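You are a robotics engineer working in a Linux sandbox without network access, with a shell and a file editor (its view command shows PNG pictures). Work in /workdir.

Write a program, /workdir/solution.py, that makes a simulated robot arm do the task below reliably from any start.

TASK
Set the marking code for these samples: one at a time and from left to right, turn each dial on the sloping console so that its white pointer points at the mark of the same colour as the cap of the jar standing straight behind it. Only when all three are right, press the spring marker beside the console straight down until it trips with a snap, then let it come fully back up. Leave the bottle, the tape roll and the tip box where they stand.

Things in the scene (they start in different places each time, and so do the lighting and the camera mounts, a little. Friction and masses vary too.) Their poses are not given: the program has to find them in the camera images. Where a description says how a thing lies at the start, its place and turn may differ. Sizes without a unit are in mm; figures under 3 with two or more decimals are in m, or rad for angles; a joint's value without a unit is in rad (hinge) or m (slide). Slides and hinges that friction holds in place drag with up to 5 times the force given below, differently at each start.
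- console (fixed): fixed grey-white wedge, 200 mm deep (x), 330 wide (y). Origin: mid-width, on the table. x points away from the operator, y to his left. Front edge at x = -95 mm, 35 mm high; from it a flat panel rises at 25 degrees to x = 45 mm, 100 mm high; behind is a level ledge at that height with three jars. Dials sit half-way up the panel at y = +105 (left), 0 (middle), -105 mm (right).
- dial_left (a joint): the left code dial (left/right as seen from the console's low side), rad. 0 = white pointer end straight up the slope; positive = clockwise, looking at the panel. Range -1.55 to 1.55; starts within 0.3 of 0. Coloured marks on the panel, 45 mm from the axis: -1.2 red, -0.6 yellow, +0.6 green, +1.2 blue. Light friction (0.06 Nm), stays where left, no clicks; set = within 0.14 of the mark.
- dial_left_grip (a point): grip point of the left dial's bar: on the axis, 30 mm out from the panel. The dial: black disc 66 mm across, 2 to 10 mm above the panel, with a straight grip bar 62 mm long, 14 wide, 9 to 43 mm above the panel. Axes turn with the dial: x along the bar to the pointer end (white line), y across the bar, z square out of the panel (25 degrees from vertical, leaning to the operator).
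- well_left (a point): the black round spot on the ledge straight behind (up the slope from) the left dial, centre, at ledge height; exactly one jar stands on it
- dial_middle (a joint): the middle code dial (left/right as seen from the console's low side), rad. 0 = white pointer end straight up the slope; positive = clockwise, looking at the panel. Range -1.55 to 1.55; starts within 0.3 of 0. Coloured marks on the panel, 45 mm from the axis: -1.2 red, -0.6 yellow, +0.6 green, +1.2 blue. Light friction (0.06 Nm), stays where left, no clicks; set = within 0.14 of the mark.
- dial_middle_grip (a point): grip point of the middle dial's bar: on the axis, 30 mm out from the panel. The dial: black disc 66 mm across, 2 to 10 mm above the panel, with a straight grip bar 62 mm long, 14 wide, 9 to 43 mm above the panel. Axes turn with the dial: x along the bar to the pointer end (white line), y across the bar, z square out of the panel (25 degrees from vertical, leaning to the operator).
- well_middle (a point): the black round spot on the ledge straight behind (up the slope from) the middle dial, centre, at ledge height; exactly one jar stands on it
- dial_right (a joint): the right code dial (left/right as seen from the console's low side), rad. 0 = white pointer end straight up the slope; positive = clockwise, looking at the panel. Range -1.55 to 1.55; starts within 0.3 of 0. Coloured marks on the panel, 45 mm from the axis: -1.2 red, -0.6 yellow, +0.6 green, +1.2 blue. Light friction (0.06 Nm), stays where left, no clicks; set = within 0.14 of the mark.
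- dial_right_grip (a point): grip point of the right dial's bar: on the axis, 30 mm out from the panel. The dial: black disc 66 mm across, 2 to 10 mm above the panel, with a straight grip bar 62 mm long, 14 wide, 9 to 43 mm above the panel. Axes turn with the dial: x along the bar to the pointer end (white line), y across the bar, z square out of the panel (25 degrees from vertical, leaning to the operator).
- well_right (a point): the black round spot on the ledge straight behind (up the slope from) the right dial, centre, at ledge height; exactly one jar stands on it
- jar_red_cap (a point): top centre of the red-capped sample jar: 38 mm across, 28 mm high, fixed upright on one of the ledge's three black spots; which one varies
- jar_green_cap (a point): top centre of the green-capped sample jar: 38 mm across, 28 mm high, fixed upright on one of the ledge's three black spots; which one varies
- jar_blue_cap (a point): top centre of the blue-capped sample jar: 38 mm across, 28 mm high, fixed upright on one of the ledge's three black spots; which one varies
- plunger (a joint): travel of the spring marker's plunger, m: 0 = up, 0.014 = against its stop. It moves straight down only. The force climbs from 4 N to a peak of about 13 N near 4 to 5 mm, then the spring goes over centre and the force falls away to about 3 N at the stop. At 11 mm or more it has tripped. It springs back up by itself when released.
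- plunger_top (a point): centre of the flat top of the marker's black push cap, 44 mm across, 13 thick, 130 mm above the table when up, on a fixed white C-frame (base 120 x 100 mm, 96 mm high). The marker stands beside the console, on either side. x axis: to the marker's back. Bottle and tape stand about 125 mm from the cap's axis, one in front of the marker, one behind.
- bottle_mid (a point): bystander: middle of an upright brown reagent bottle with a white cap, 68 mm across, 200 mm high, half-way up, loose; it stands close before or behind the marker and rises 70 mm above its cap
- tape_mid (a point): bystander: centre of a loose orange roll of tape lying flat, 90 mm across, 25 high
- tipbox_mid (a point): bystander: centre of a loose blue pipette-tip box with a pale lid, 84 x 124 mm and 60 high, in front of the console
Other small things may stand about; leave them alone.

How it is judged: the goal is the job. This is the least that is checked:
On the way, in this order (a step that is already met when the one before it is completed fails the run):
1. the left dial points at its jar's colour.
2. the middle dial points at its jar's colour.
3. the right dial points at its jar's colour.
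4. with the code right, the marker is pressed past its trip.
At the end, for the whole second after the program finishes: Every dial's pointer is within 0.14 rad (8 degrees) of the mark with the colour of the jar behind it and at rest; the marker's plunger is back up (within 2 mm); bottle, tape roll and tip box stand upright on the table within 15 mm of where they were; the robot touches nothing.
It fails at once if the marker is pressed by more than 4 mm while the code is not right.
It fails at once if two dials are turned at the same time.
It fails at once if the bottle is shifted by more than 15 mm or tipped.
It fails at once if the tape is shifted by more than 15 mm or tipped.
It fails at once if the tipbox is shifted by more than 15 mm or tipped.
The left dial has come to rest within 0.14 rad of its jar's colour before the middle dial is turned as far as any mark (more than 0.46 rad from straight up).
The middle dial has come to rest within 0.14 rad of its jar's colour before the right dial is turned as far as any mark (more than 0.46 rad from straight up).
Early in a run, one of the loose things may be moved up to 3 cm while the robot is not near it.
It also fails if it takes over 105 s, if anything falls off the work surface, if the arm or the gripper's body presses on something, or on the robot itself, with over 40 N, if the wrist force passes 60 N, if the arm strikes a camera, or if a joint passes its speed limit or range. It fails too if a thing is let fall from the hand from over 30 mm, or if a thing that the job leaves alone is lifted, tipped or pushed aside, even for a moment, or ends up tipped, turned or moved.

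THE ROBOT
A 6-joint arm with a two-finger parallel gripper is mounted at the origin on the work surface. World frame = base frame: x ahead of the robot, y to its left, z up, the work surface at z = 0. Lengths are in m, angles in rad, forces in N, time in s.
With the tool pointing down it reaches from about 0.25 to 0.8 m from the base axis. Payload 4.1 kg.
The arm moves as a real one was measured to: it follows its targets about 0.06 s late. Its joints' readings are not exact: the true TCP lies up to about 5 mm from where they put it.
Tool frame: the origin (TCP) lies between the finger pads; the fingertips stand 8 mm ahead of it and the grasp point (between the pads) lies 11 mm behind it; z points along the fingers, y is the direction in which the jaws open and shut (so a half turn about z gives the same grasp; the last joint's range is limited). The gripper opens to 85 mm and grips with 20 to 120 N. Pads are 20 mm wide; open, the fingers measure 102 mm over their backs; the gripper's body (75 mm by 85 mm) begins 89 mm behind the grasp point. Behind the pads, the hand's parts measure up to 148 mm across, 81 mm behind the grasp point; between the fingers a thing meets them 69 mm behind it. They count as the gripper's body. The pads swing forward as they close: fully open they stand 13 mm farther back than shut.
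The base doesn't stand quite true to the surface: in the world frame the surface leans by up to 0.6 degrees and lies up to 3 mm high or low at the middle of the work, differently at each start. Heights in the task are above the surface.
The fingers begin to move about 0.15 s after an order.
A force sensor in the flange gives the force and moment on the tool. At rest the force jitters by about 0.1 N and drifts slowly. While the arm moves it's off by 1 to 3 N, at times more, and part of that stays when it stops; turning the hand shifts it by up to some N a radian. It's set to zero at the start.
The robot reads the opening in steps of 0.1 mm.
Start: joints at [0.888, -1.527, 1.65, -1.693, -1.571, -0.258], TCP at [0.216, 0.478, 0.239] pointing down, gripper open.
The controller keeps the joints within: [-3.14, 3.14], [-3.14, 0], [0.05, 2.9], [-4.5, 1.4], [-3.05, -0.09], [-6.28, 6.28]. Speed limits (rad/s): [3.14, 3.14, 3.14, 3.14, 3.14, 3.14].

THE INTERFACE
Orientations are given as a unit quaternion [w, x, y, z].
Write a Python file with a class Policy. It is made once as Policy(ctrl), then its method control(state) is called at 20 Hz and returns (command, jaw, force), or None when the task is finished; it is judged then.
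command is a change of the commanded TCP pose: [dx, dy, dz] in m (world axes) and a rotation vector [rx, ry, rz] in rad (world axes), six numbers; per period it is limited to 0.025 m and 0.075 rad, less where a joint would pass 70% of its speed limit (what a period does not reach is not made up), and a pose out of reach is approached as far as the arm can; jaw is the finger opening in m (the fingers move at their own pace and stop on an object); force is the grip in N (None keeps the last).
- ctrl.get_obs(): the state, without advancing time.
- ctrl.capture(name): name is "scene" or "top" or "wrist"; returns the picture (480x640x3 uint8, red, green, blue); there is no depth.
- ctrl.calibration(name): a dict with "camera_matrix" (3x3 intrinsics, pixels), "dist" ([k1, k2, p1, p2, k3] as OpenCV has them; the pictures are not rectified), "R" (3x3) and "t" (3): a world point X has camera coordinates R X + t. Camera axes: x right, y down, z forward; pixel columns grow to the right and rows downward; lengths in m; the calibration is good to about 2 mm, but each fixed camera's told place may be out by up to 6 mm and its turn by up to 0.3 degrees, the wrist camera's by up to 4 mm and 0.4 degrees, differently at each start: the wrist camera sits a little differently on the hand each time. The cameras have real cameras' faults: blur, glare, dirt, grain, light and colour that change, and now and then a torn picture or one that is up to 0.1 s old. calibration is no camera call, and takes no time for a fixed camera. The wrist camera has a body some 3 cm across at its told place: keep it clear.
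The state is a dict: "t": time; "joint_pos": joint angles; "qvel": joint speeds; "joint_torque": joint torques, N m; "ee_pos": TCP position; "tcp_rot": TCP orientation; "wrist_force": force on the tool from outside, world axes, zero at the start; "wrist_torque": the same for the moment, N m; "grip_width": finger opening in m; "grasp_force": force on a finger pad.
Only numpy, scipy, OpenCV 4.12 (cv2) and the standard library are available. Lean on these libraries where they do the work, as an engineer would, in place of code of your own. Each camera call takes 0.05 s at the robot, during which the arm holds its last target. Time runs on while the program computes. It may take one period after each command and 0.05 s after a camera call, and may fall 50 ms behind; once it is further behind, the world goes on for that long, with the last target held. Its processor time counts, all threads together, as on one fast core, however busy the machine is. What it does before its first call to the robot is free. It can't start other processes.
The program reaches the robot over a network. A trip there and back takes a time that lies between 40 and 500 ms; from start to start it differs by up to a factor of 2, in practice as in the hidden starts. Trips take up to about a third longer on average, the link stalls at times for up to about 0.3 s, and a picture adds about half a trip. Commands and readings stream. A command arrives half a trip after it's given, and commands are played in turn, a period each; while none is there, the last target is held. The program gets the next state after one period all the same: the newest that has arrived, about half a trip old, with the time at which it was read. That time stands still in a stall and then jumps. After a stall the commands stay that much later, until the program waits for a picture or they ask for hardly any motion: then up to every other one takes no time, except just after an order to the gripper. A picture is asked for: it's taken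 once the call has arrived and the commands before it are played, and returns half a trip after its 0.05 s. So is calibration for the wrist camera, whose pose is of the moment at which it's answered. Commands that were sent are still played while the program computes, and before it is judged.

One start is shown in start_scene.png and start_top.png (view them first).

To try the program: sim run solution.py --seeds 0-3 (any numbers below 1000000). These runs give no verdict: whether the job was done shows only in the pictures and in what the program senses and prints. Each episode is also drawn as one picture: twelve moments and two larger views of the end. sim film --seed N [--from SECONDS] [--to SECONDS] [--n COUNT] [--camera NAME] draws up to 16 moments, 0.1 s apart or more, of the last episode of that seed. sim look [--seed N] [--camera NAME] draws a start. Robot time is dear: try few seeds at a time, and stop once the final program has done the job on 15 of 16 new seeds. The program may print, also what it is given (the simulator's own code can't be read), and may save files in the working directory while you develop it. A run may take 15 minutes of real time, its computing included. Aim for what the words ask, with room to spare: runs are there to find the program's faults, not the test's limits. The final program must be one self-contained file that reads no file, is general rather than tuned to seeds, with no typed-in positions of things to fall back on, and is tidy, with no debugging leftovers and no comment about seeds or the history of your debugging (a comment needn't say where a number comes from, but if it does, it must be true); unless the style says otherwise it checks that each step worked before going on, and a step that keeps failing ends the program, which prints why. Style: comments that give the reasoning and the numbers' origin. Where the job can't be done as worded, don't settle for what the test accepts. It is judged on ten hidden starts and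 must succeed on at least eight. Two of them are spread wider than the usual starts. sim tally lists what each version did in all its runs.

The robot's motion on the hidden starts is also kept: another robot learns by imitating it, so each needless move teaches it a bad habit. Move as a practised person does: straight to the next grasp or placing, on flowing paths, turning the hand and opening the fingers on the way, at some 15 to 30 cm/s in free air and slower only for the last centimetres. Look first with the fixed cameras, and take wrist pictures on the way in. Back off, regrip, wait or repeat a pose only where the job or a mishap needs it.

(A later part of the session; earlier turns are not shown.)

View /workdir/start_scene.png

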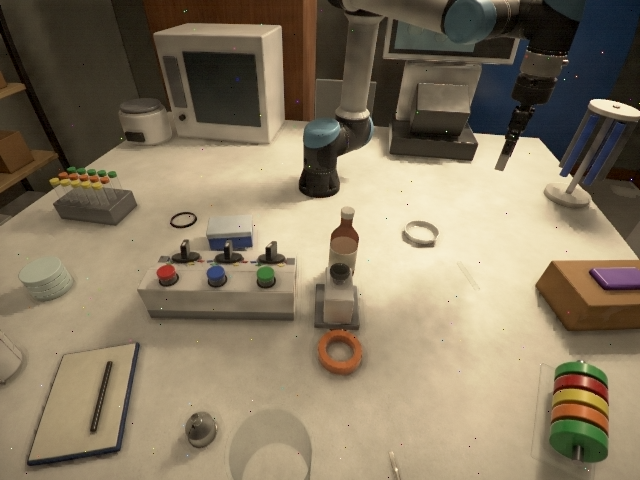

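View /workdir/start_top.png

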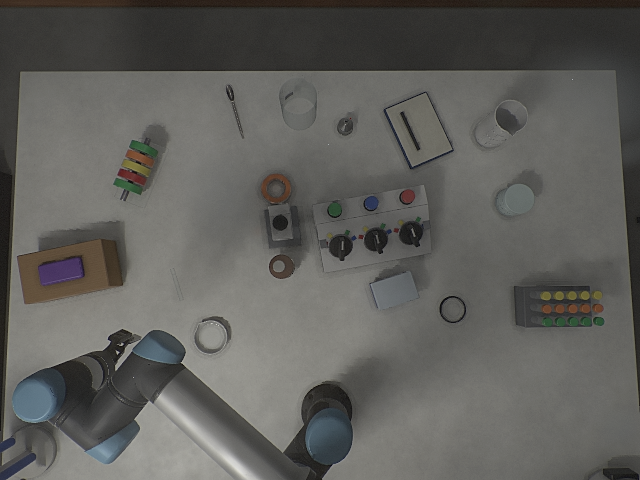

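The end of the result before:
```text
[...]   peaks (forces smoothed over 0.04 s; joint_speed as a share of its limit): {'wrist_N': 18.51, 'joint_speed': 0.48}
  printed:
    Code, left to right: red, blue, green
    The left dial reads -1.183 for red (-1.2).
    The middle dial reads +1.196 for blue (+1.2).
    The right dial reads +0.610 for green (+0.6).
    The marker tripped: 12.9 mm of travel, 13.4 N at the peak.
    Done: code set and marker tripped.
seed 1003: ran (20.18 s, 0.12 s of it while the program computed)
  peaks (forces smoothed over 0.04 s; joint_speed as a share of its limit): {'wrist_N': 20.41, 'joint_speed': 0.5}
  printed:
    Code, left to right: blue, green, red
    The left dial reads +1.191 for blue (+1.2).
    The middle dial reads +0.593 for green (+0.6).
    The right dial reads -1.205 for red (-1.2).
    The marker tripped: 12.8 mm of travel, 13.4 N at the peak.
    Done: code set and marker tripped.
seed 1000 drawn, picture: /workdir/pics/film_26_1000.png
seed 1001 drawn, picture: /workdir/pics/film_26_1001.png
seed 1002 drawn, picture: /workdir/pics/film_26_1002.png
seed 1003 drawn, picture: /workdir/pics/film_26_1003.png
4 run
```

```bash
cd /workdir; for r in 1004-1007 1008-1011 1012-1015; do sim run solution.py --seeds $r | grep -v -e drawn -e printed; done; ls pics | grep film | tail -20
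```

```text
seed 1004: ran (19.96 s, 0.16 s of it while the program computed)
  peaks (forces smoothed over 0.04 s; joint_speed as a share of its limit): {'wrist_N': 14.77, 'joint_speed': 0.49}
    Code, left to right: blue, red, green
    The left dial reads +1.196 for blue (+1.2).
    The middle dial reads -1.196 for red (-1.2).
    The right dial reads +0.586 for green (+0.6).
    The marker tripped: 12.9 mm of travel, 13.3 N at the peak.
    Done: code set and marker tripped.
seed 1005: ran (20.6 s, 0.09 s of it while the program computed)
  peaks (forces smoothed over 0.04 s; joint_speed as a share of its limit): {'wrist_N': 25.35, 'joint_speed': 0.51}
    Code, left to right: red, blue, green
    The left dial reads -1.196 for red (-1.2).
    The middle dial reads +1.191 for blue (+1.2).
    The right dial reads +0.595 for green (+0.6).
    The marker tripped: 12.9 mm of travel, 12.8 N at the peak.
    Done: code set and marker tripped.
seed 1006: ran (21.6 s, 0.19 s of it while the program computed)
  peaks (forces smoothed over 0.04 s; joint_speed as a share of its limit): {'wrist_N': 22.08, 'joint_speed': 0.49}
    Code, left to right: red, blue, green
    The left dial reads -1.188 for red (-1.2).
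    The middle dial reads +1.195 for blue (+1.2).
    The right dial reads +0.600 for green (+0.6).
    The marker tripped: 12.9 mm of travel, 12.9 N at the peak.
    Done: code set and marker tripped.
seed 1007: ran (22.21 s, 0.2 s of it while the program computed)
  peaks (forces smoothed over 0.04 s; joint_speed as a share of its limit): {'wrist_N': 21.01, 'joint_speed': 0.41}
    Code, left to right: red, green, blue
    The left dial reads -1.189 for red (-1.2).
    The middle dial reads +0.595 for green (+0.6).
    The right dial reads +1.190 for blue (+1.2).
    The marker tripped: 12.9 mm of travel, 13.6 N at the peak.
    Done: code set and marker tripped.
4 run
seed 1008: ran (22.51 s, 0.13 s of it while the program computed)
  peaks (forces smoothed over 0.04 s; joint_speed as a share of its limit): {'wrist_N': 14.44, 'joint_speed': 0.49}
    Code, left to right: green, blue, red
    The left dial reads +0.582 for green (+0.6).
    The middle dial reads +1.191 for blue (+1.2).
    The right dial reads -1.194 for red (-1.2).
    The marker tripped: 12.9 mm of travel, 12.6 N at the peak.
    Done: code set and marker tripped.
seed 1009: ran (19.72 s, 0.16 s of it while the program computed)
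  peaks (forces smoothed over 0.04 s; joint_speed as a share of its limit): {'wrist_N': 14.81, 'joint_speed': 0.51}
    Code, left to right: blue, red, green
    The left dial reads +1.190 for blue (+1.2).
    The middle dial reads -1.190 for red (-1.2).
    The right dial reads +0.584 for green (+0.6).
    The marker tripped: 12.8 mm of travel, 12.6 N at the peak.
    Done: code set and marker tripped.
seed 1010: ran (22.28 s, 0.12 s of it while the program computed)
  peaks (forces smoothed over 0.04 s; joint_speed as a share of its limit): {'wrist_N': 15.89, 'joint_speed': 0.41}
    Code, left to right: red, green, blue
    The left dial reads -1.176 for red (-1.2).
    The middle dial reads +0.596 for green (+0.6).
    The right dial reads +1.174 for blue (+1.2).
    The marker tripped: 12.9 mm of travel, 13.6 N at the peak.
    Done: code set and marker tripped.
seed 1011: ran (22.51 s, 0.2 s of it while the program computed)
  peaks (forces smoothed over 0.04 s; joint_speed as a share of its limit): {'wrist_N': 14.71, 'joint_speed': 0.51}
    Code, left to right: blue, red, green
    The left dial reads +1.188 for blue (+1.2).
    The middle dial reads -1.196 for red (-1.2).
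    The right dial reads +0.594 for green (+0.6).
    The marker tripped: 13.1 mm of travel, 13.3 N at the peak.
    Done: code set and marker tripped.
4 run
seed 1012: ran (19.17 s, 0.12 s of it while the program computed)
  peaks (forces smoothed over 0.04 s; joint_speed as a share of its limit): {'wrist_N': 14.67, 'joint_speed': 0.52}
    Code, left to right: blue, green, red
    The left dial reads +1.197 for blue (+1.2).
    The middle dial reads +0.598 for green (+0.6).
    The right dial reads -1.201 for red (-1.2).
    The marker tripped: 12.8 mm of travel, 13.3 N at the peak.
    Done: code set and marker tripped.
seed 1013: ran (20.23 s, 0.13 s of it while the program computed)
  peaks (forces smoothed over 0.04 s; joint_speed as a share of its limit): {'wrist_N': 18.19, 'joint_speed': 0.48}
    Code, left to right: green, red, blue
    The left dial reads +0.598 for green (+0.6).
    The middle dial reads -1.187 for red (-1.2).
    The right dial reads +1.189 for blue (+1.2).
    The marker tripped: 12.9 mm of travel, 12.4 N at the peak.
    Done: code set and marker tripped.
seed 1014: ran (24.19 s, 0.17 s of it while the program computed)
  peaks (forces smoothed over 0.04 s; joint_speed as a share of its limit): {'wrist_N': 14.88, 'joint_speed': 0.46}
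    Code, left to right: blue, green, red
    The left dial reads +1.191 for blue (+1.2).
    The middle dial reads +0.594 for green (+0.6).
    The right dial reads -1.175 for red (-1.2).
    The marker tripped: 12.8 mm of travel, 13.6 N at the peak.
    Done: code set and marker tripped.
seed 1015: ran (23.27 s, 0.12 s of it while the program computed)
  peaks (forces smoothed over 0.04 s; joint_speed as a share of its limit): {'wrist_N': 14.76, 'joint_speed': 0.52}
    Code, left to right: blue, green, red
    The left dial reads +1.205 for blue (+1.2).
    The middle dial reads +0.598 for green (+0.6).
    The right dial reads -1.177 for red (-1.2).
    The marker tripped: 12.9 mm of travel, 12.4 N at the peak.
    Done: code set and marker tripped.
4 run
film_21_123.png
film_21_128.png
film_21_155.png
film_22_128.png
film_26_1000.png
film_26_1001.png
film_26_1002.png
film_26_1003.png
film_30_1004.png
film_30_1005.png
film_30_1006.png
film_30_1007.png
film_34_1008.png
film_34_1009.png
film_34_1010.png
film_34_1011.png
film_38_1012.png
film_38_1013.png
film_38_1014.png
film_38_1015.png
```

```bash
cd /workdir; python3 - <<'E'
import cv2,glob,numpy as np
O=[];D=[]
for s in range(1000,1016):
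    im=cv2.imread(glob.glob(f'pics/film_*_{s}.png')[0])
    O.append(cv2.resize(im[675+70:675+310,600+150:600+470],None,fx=1.5,fy=1.5,interpolation=cv2.INTER_CUBIC))
    a=im[0:225,0:300][60:200,50:230].astype(float);b=im[450:675,900:1200][60:200,50:230].astype(float)
    d=np.dstack([a.mean(2),a.mean(2),b.mean(2)]); D.append(cv2.resize(np.clip(d*1.3,0,255).astype('uint8'),None,fx=2.66,fy=2.66,interpolation=cv2.INTER_CUBIC))
for n,I in(('a',O),('b',D)): cv2.imwrite(n+'.png',np.vstack([np.hstack(I[i:i+4]) for i in range(0,16,4)]))
E
sim tally; python3 -m pyflakes solution.py 2>&1 | head; sed -n 1,70p solution.py
```

View /workdir/a.png

View /workdir/b.png

```text
version 1, probe.py: 1 runs, on seeds 0; peak wrist force 0 N, highest fall 0 mm, largest shift of a thing to be left alone 0 mm
version 2, probe.py: 10 runs, on seeds 0-9; peak wrist force 0 N, highest fall 0 mm, largest shift of a thing to be left alone 0 mm
version 3, ex1.py: 2 runs, on seeds 0-1; peak wrist force 60 N, highest fall 0 mm, largest shift of a thing to be left alone 0 mm
version 4, dev.py: 1 runs, on seeds 0; peak wrist force 10 N, highest fall 0 mm, largest shift of a thing to be left alone 0 mm
version 5, dev.py: 3 runs, on seeds 0,2,7; peak wrist force 16 N, highest fall 0 mm, largest shift of a thing to be left alone 0 mm
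version 6, dev.py: 4 runs, on seeds 113,123,128,155; peak wrist force 25 N, highest fall 0 mm, largest shift of a thing to be left alone 0 mm
version 7, exp.py: 1 runs, on seeds 128; peak wrist force 29 N, highest fall 0 mm, largest shift of a thing to be left alone 0 mm
version 8, solution.py as it stands: 16 runs, on seeds 1000-1015; peak wrist force 25 N, highest fall 0 mm, largest shift of a thing to be left alone 0 mm
"""Set the three code dials to their jars' colours, then trip the spring marker.

The fixed cameras give the layout and the code, to about a centimetre. The arm is
stiff (measured: 6 N/mm sideways on a dial, 16 N/mm downwards), so a dial has to be
gripped within some 2 mm of its axis. That precision comes from the wrist camera,
whose true seat on the hand is first found from the fingers in its own picture.
The press is ended by travel, read off the force curve, short of the hard stop.

Units are m, rad, N and s. Sizes are the task's unless marked as measured.
"""
import itertools
from collections import namedtuple

import cv2
import numpy as np
from scipy.optimize import least_squares
from scipy.spatial.transform import Rotation

# Console. Its panel frame lies at the middle dial's foot: x up the slope, y left, z out.
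DIAL_NAMES = ("left", "middle", "right")
DIAL_Y = (0.105, 0.0, -0.105)
PANEL_SLOPE = np.radians(25)
PANEL_CENTRE = np.array([-0.025, 0.0, 0.0675])  # half-way from (-95, 35) to (45, 100) mm
MARK_ANGLE = {"red": -1.2, "yellow": -0.6, "green": 0.6, "blue": 1.2}  # clockwise
MARK_SPAN, MARK_HALF_WIDTH = (0.038, 0.052), 0.006  # measured; centred 45 mm from the axis
POINTER_SPAN, POINTER_HALF_WIDTH = (0.004, 0.030), 0.0025  # measured
BAR_TOP = 0.043
JAR_X = 0.075  # middle of the ledge, which runs from x = 45 to 105 mm
JAR_TOP, JAR_RADIUS = 0.128, 0.019  # 28 mm jars on the 100 mm ledge

# Marker.
CAP_TOP, CAP_RADIUS, TAPE_DISTANCE = 0.130, 0.022, 0.125
# Spring force against travel, measured in a slow press.
SPRING_TRAVEL = np.array([0, 0.8, 2.0, 3.0, 4.3, 5.4, 7.3, 10.2, 13.3]) * 1e-3
SPRING_FORCE = np.array([4.0, 6.5, 10.6, 11.9, 12.9, 12.9, 10.6, 6.5, 3.6])
# The arm yields 0.3 mm under the spring, so the plunger goes 12.7 mm: trip at 11, stop at 14.
PRESS_DEPTH = 0.013

# Hand.
TIP_AHEAD = 0.008  # shut fingertips ahead of the TCP
PAD_HALF_WIDTH, FINGER_THICKNESS, PAD_LENGTH = 0.0095, 0.007, 0.0375  # measured
OPEN_TIP_Z = -0.0055  # measured; fully open, the pads stand some 13 mm farther back
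DIAL_OPENING = 0.036  # 11 mm of room each side of the bar
# Across the 20 mm pads this holds 0.5 Nm, against at most 0.3 Nm of friction. More would
# only load the wrist, as the pads swing forward while they clamp.
GRIP_FORCE = 25.0
GRIPPED_WIDTH = 0.0125  # on the 14 mm bar the opening reads 12.8 mm at 20 N, 11.5 mm at 40 N
FINGERS_DOWN = Rotation.from_euler("x", np.pi)  # keeps tool x, the camera's side, ahead

# TCP heights above the panel.
GRIP_HEIGHT = 0.030  # tips 12 mm clear of the disc, pads 21 mm down the bar
HOP_HEIGHT = 0.068  # tips 17 mm above the bars
LOOK_HEIGHT = 0.100  # two dials and their marks in view
# TCP height above the table in transit: the tips pass 32 mm over the 200 mm bottle,
# so it does not matter where the bottle stands or whether it has been moved.
CRUISE_HEIGHT = 0.240

PERIOD = 0.05
FAST, BRISK, SLOW = 0.28, 0.17, 0.08  # transit, short hops, the last centimetre
PRESS_SPEED = 0.025  # a force reading every 1.25 mm
TURN_RATE = 1.3  # below the 1.5 rad/s that the commands allow
DIAL_TOLERANCE = 0.07  # half the 0.14 allowed; the rest is left for the reading's error
TRIES = 3


class StepFailed(Exception):
    """A step cannot be completed; the message says why."""


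# ---------------------------------------------------------------- geometry
```

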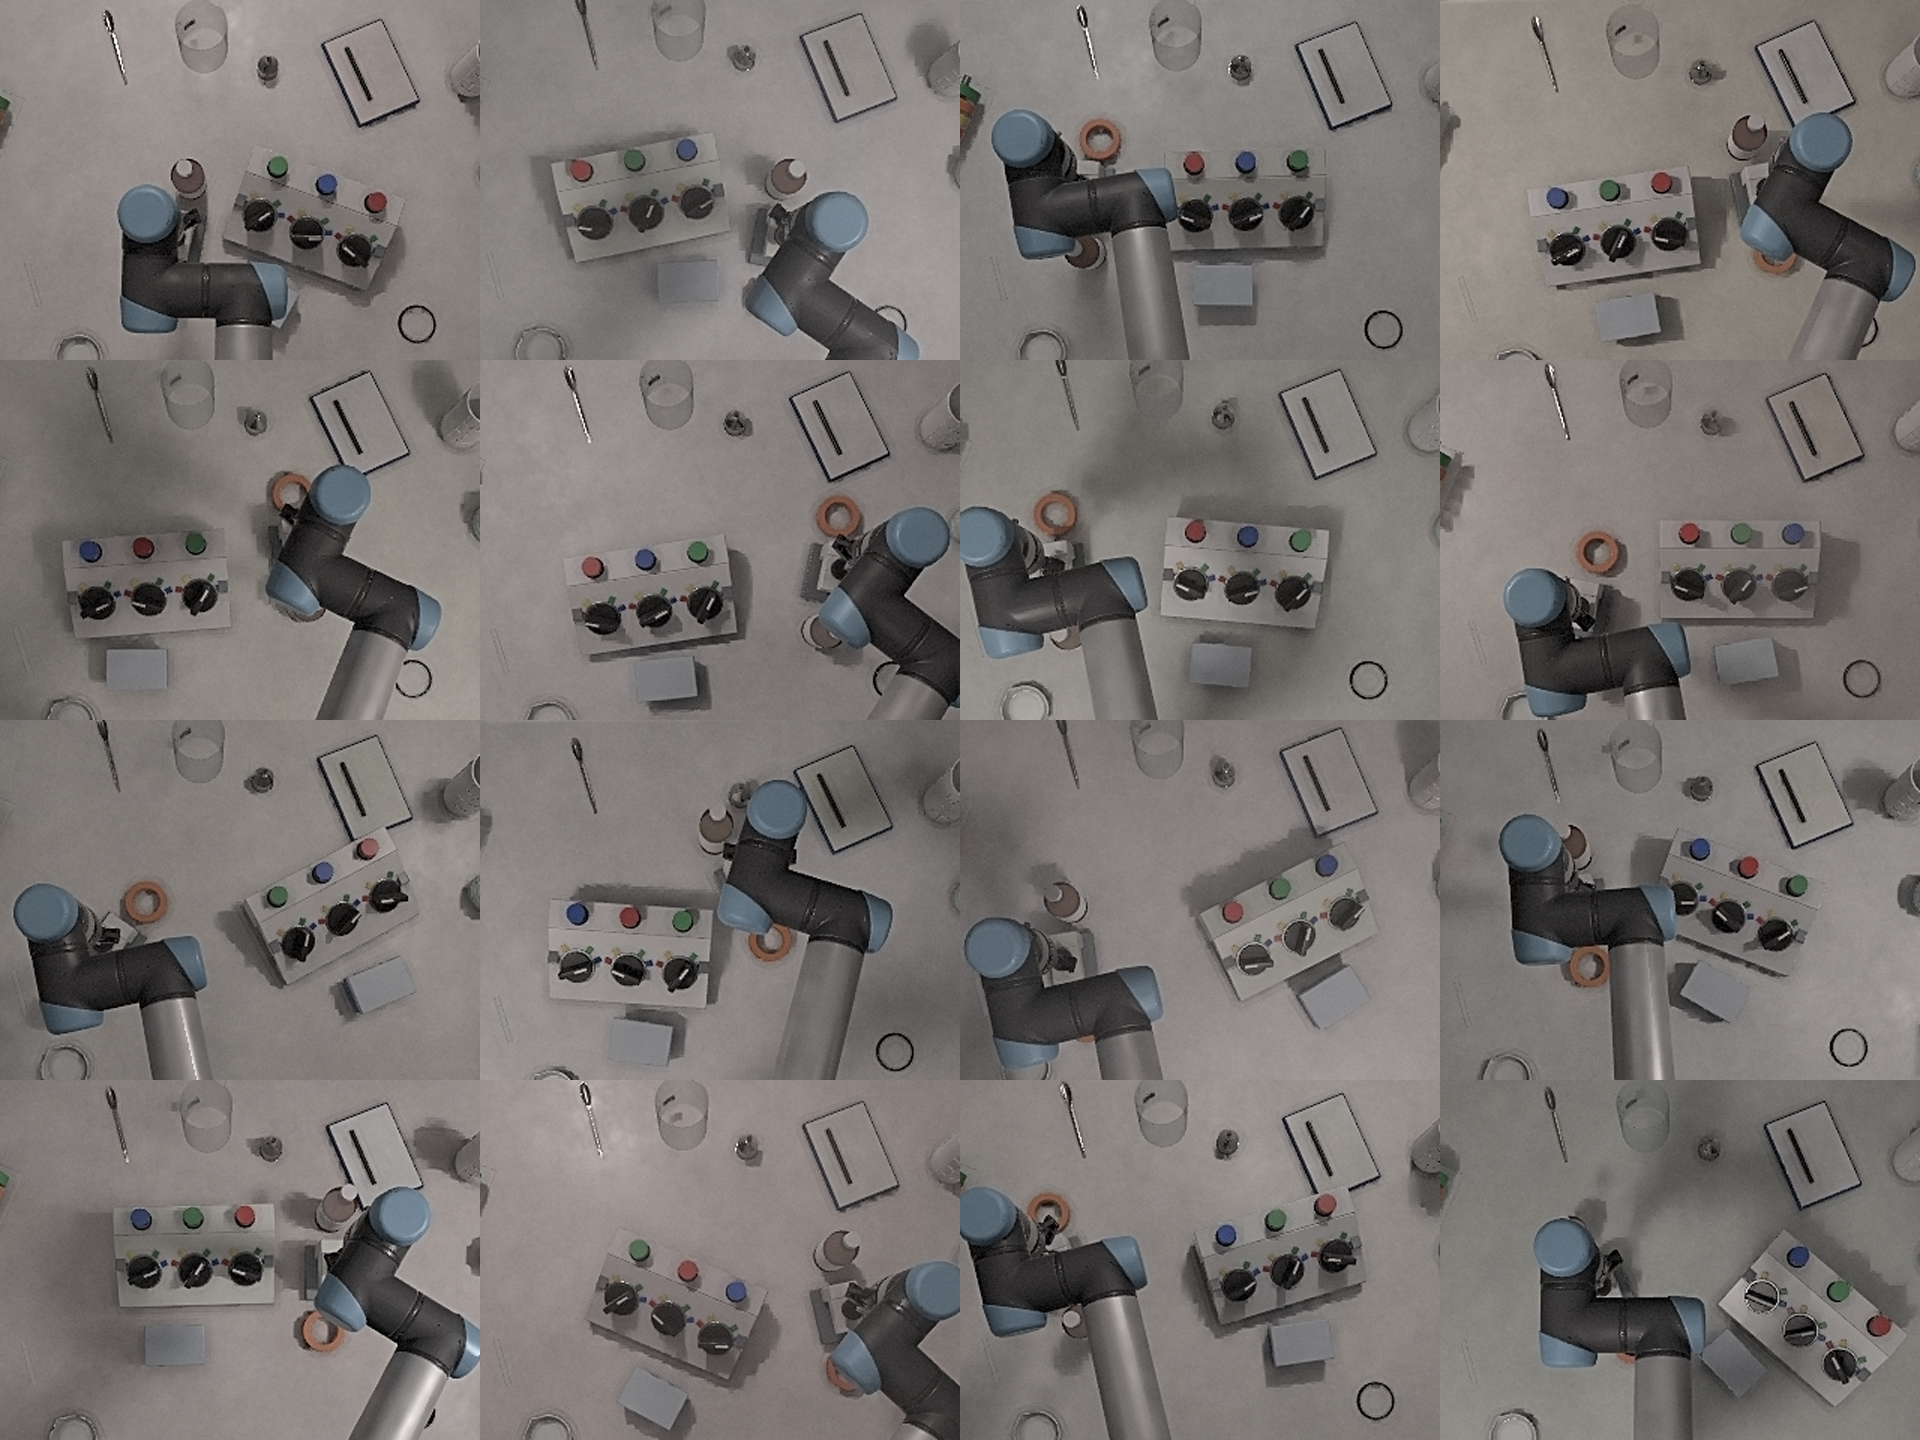

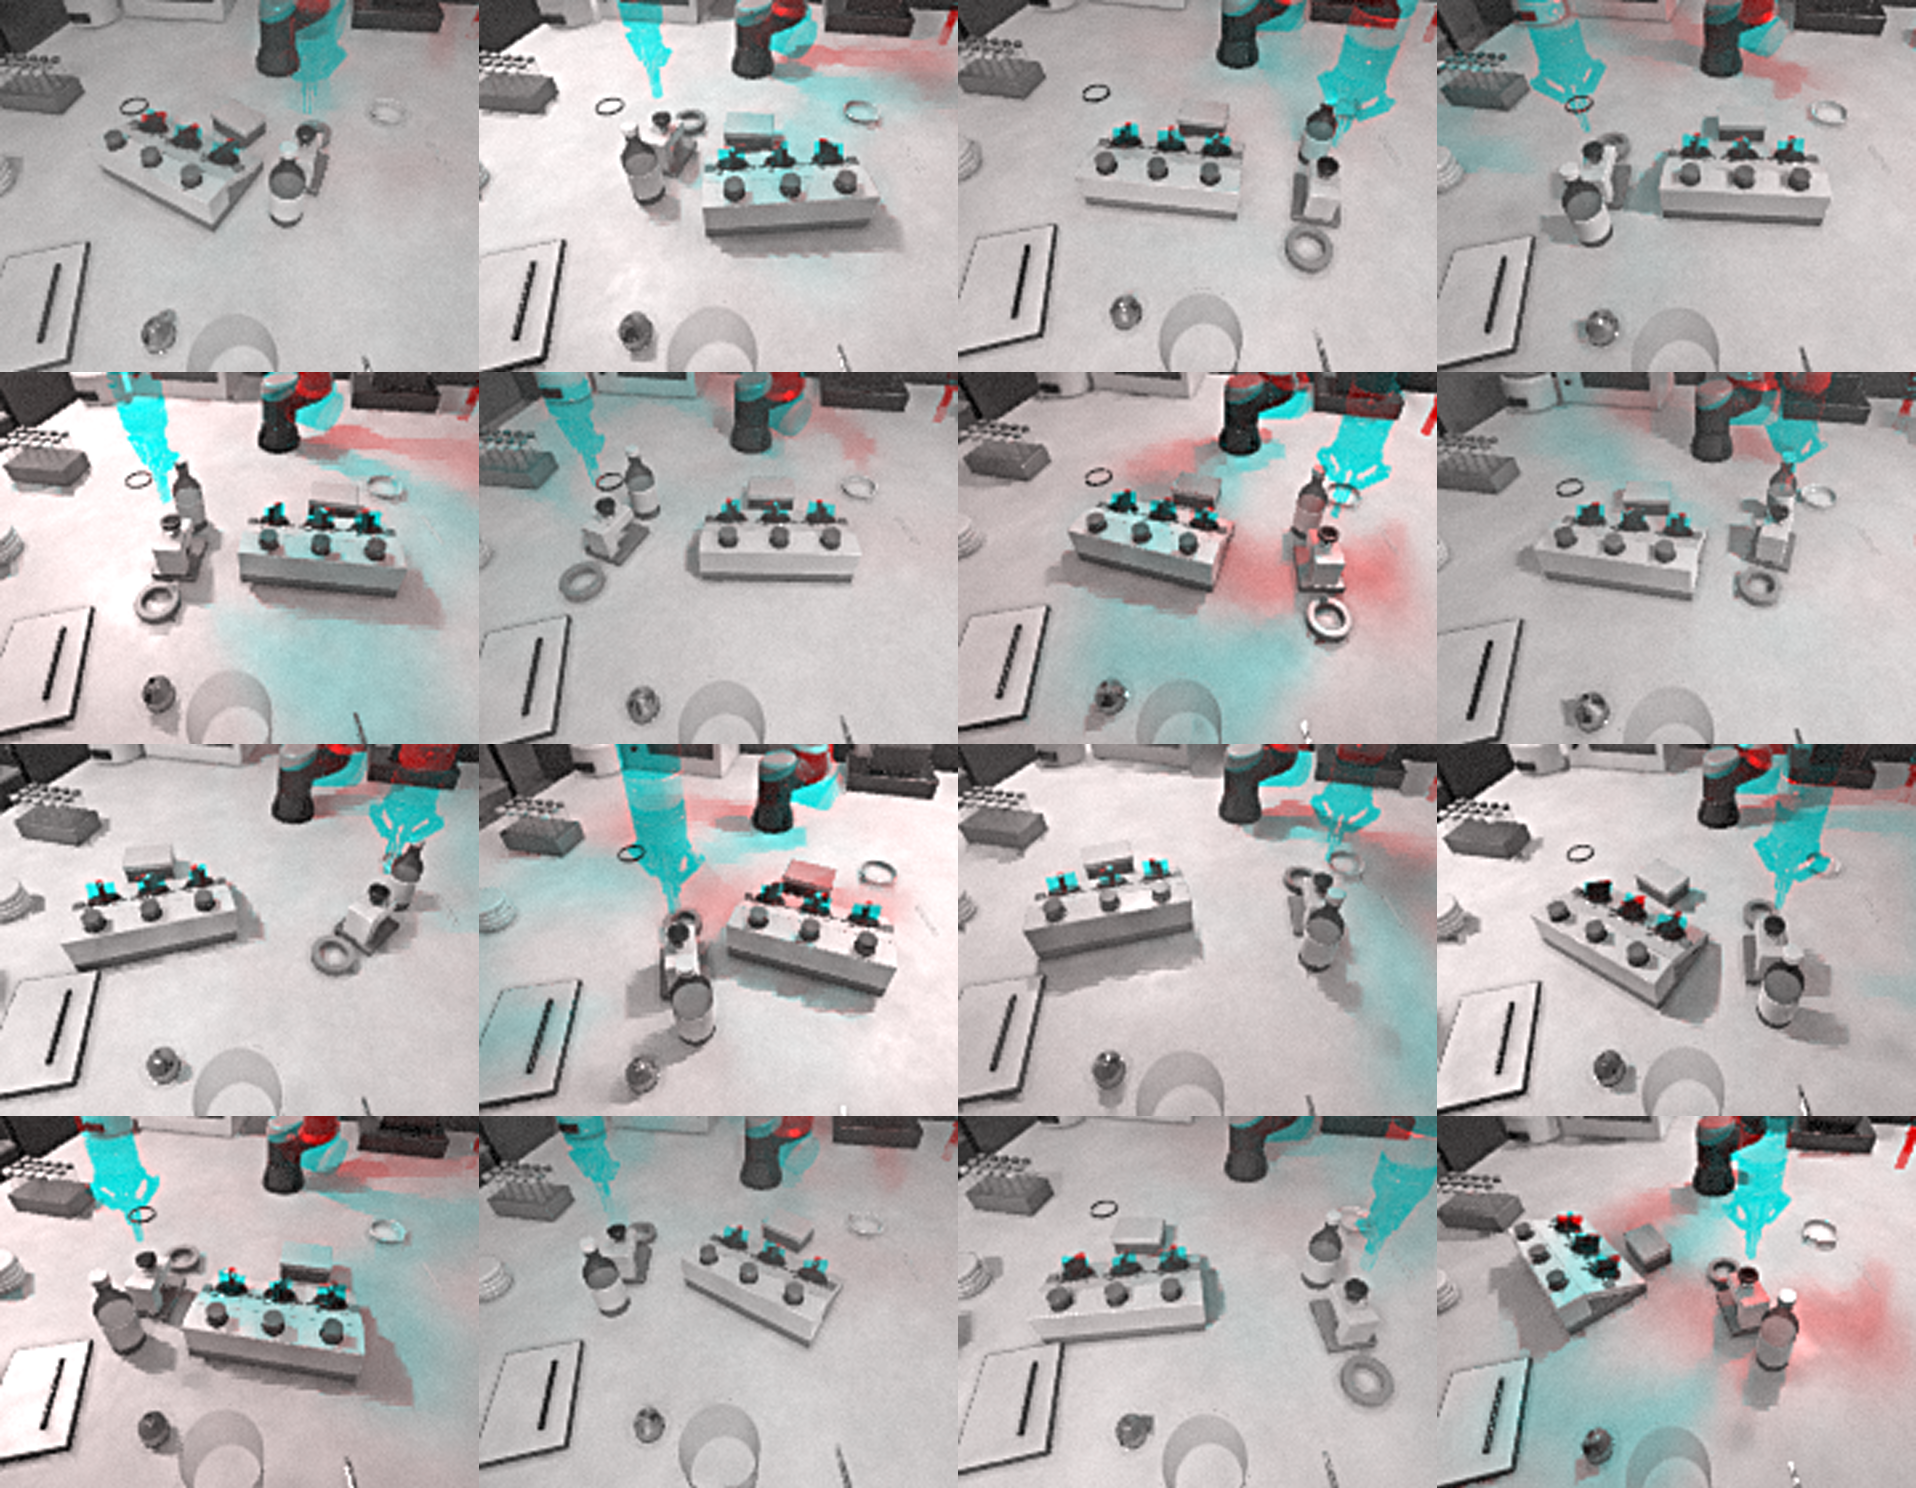

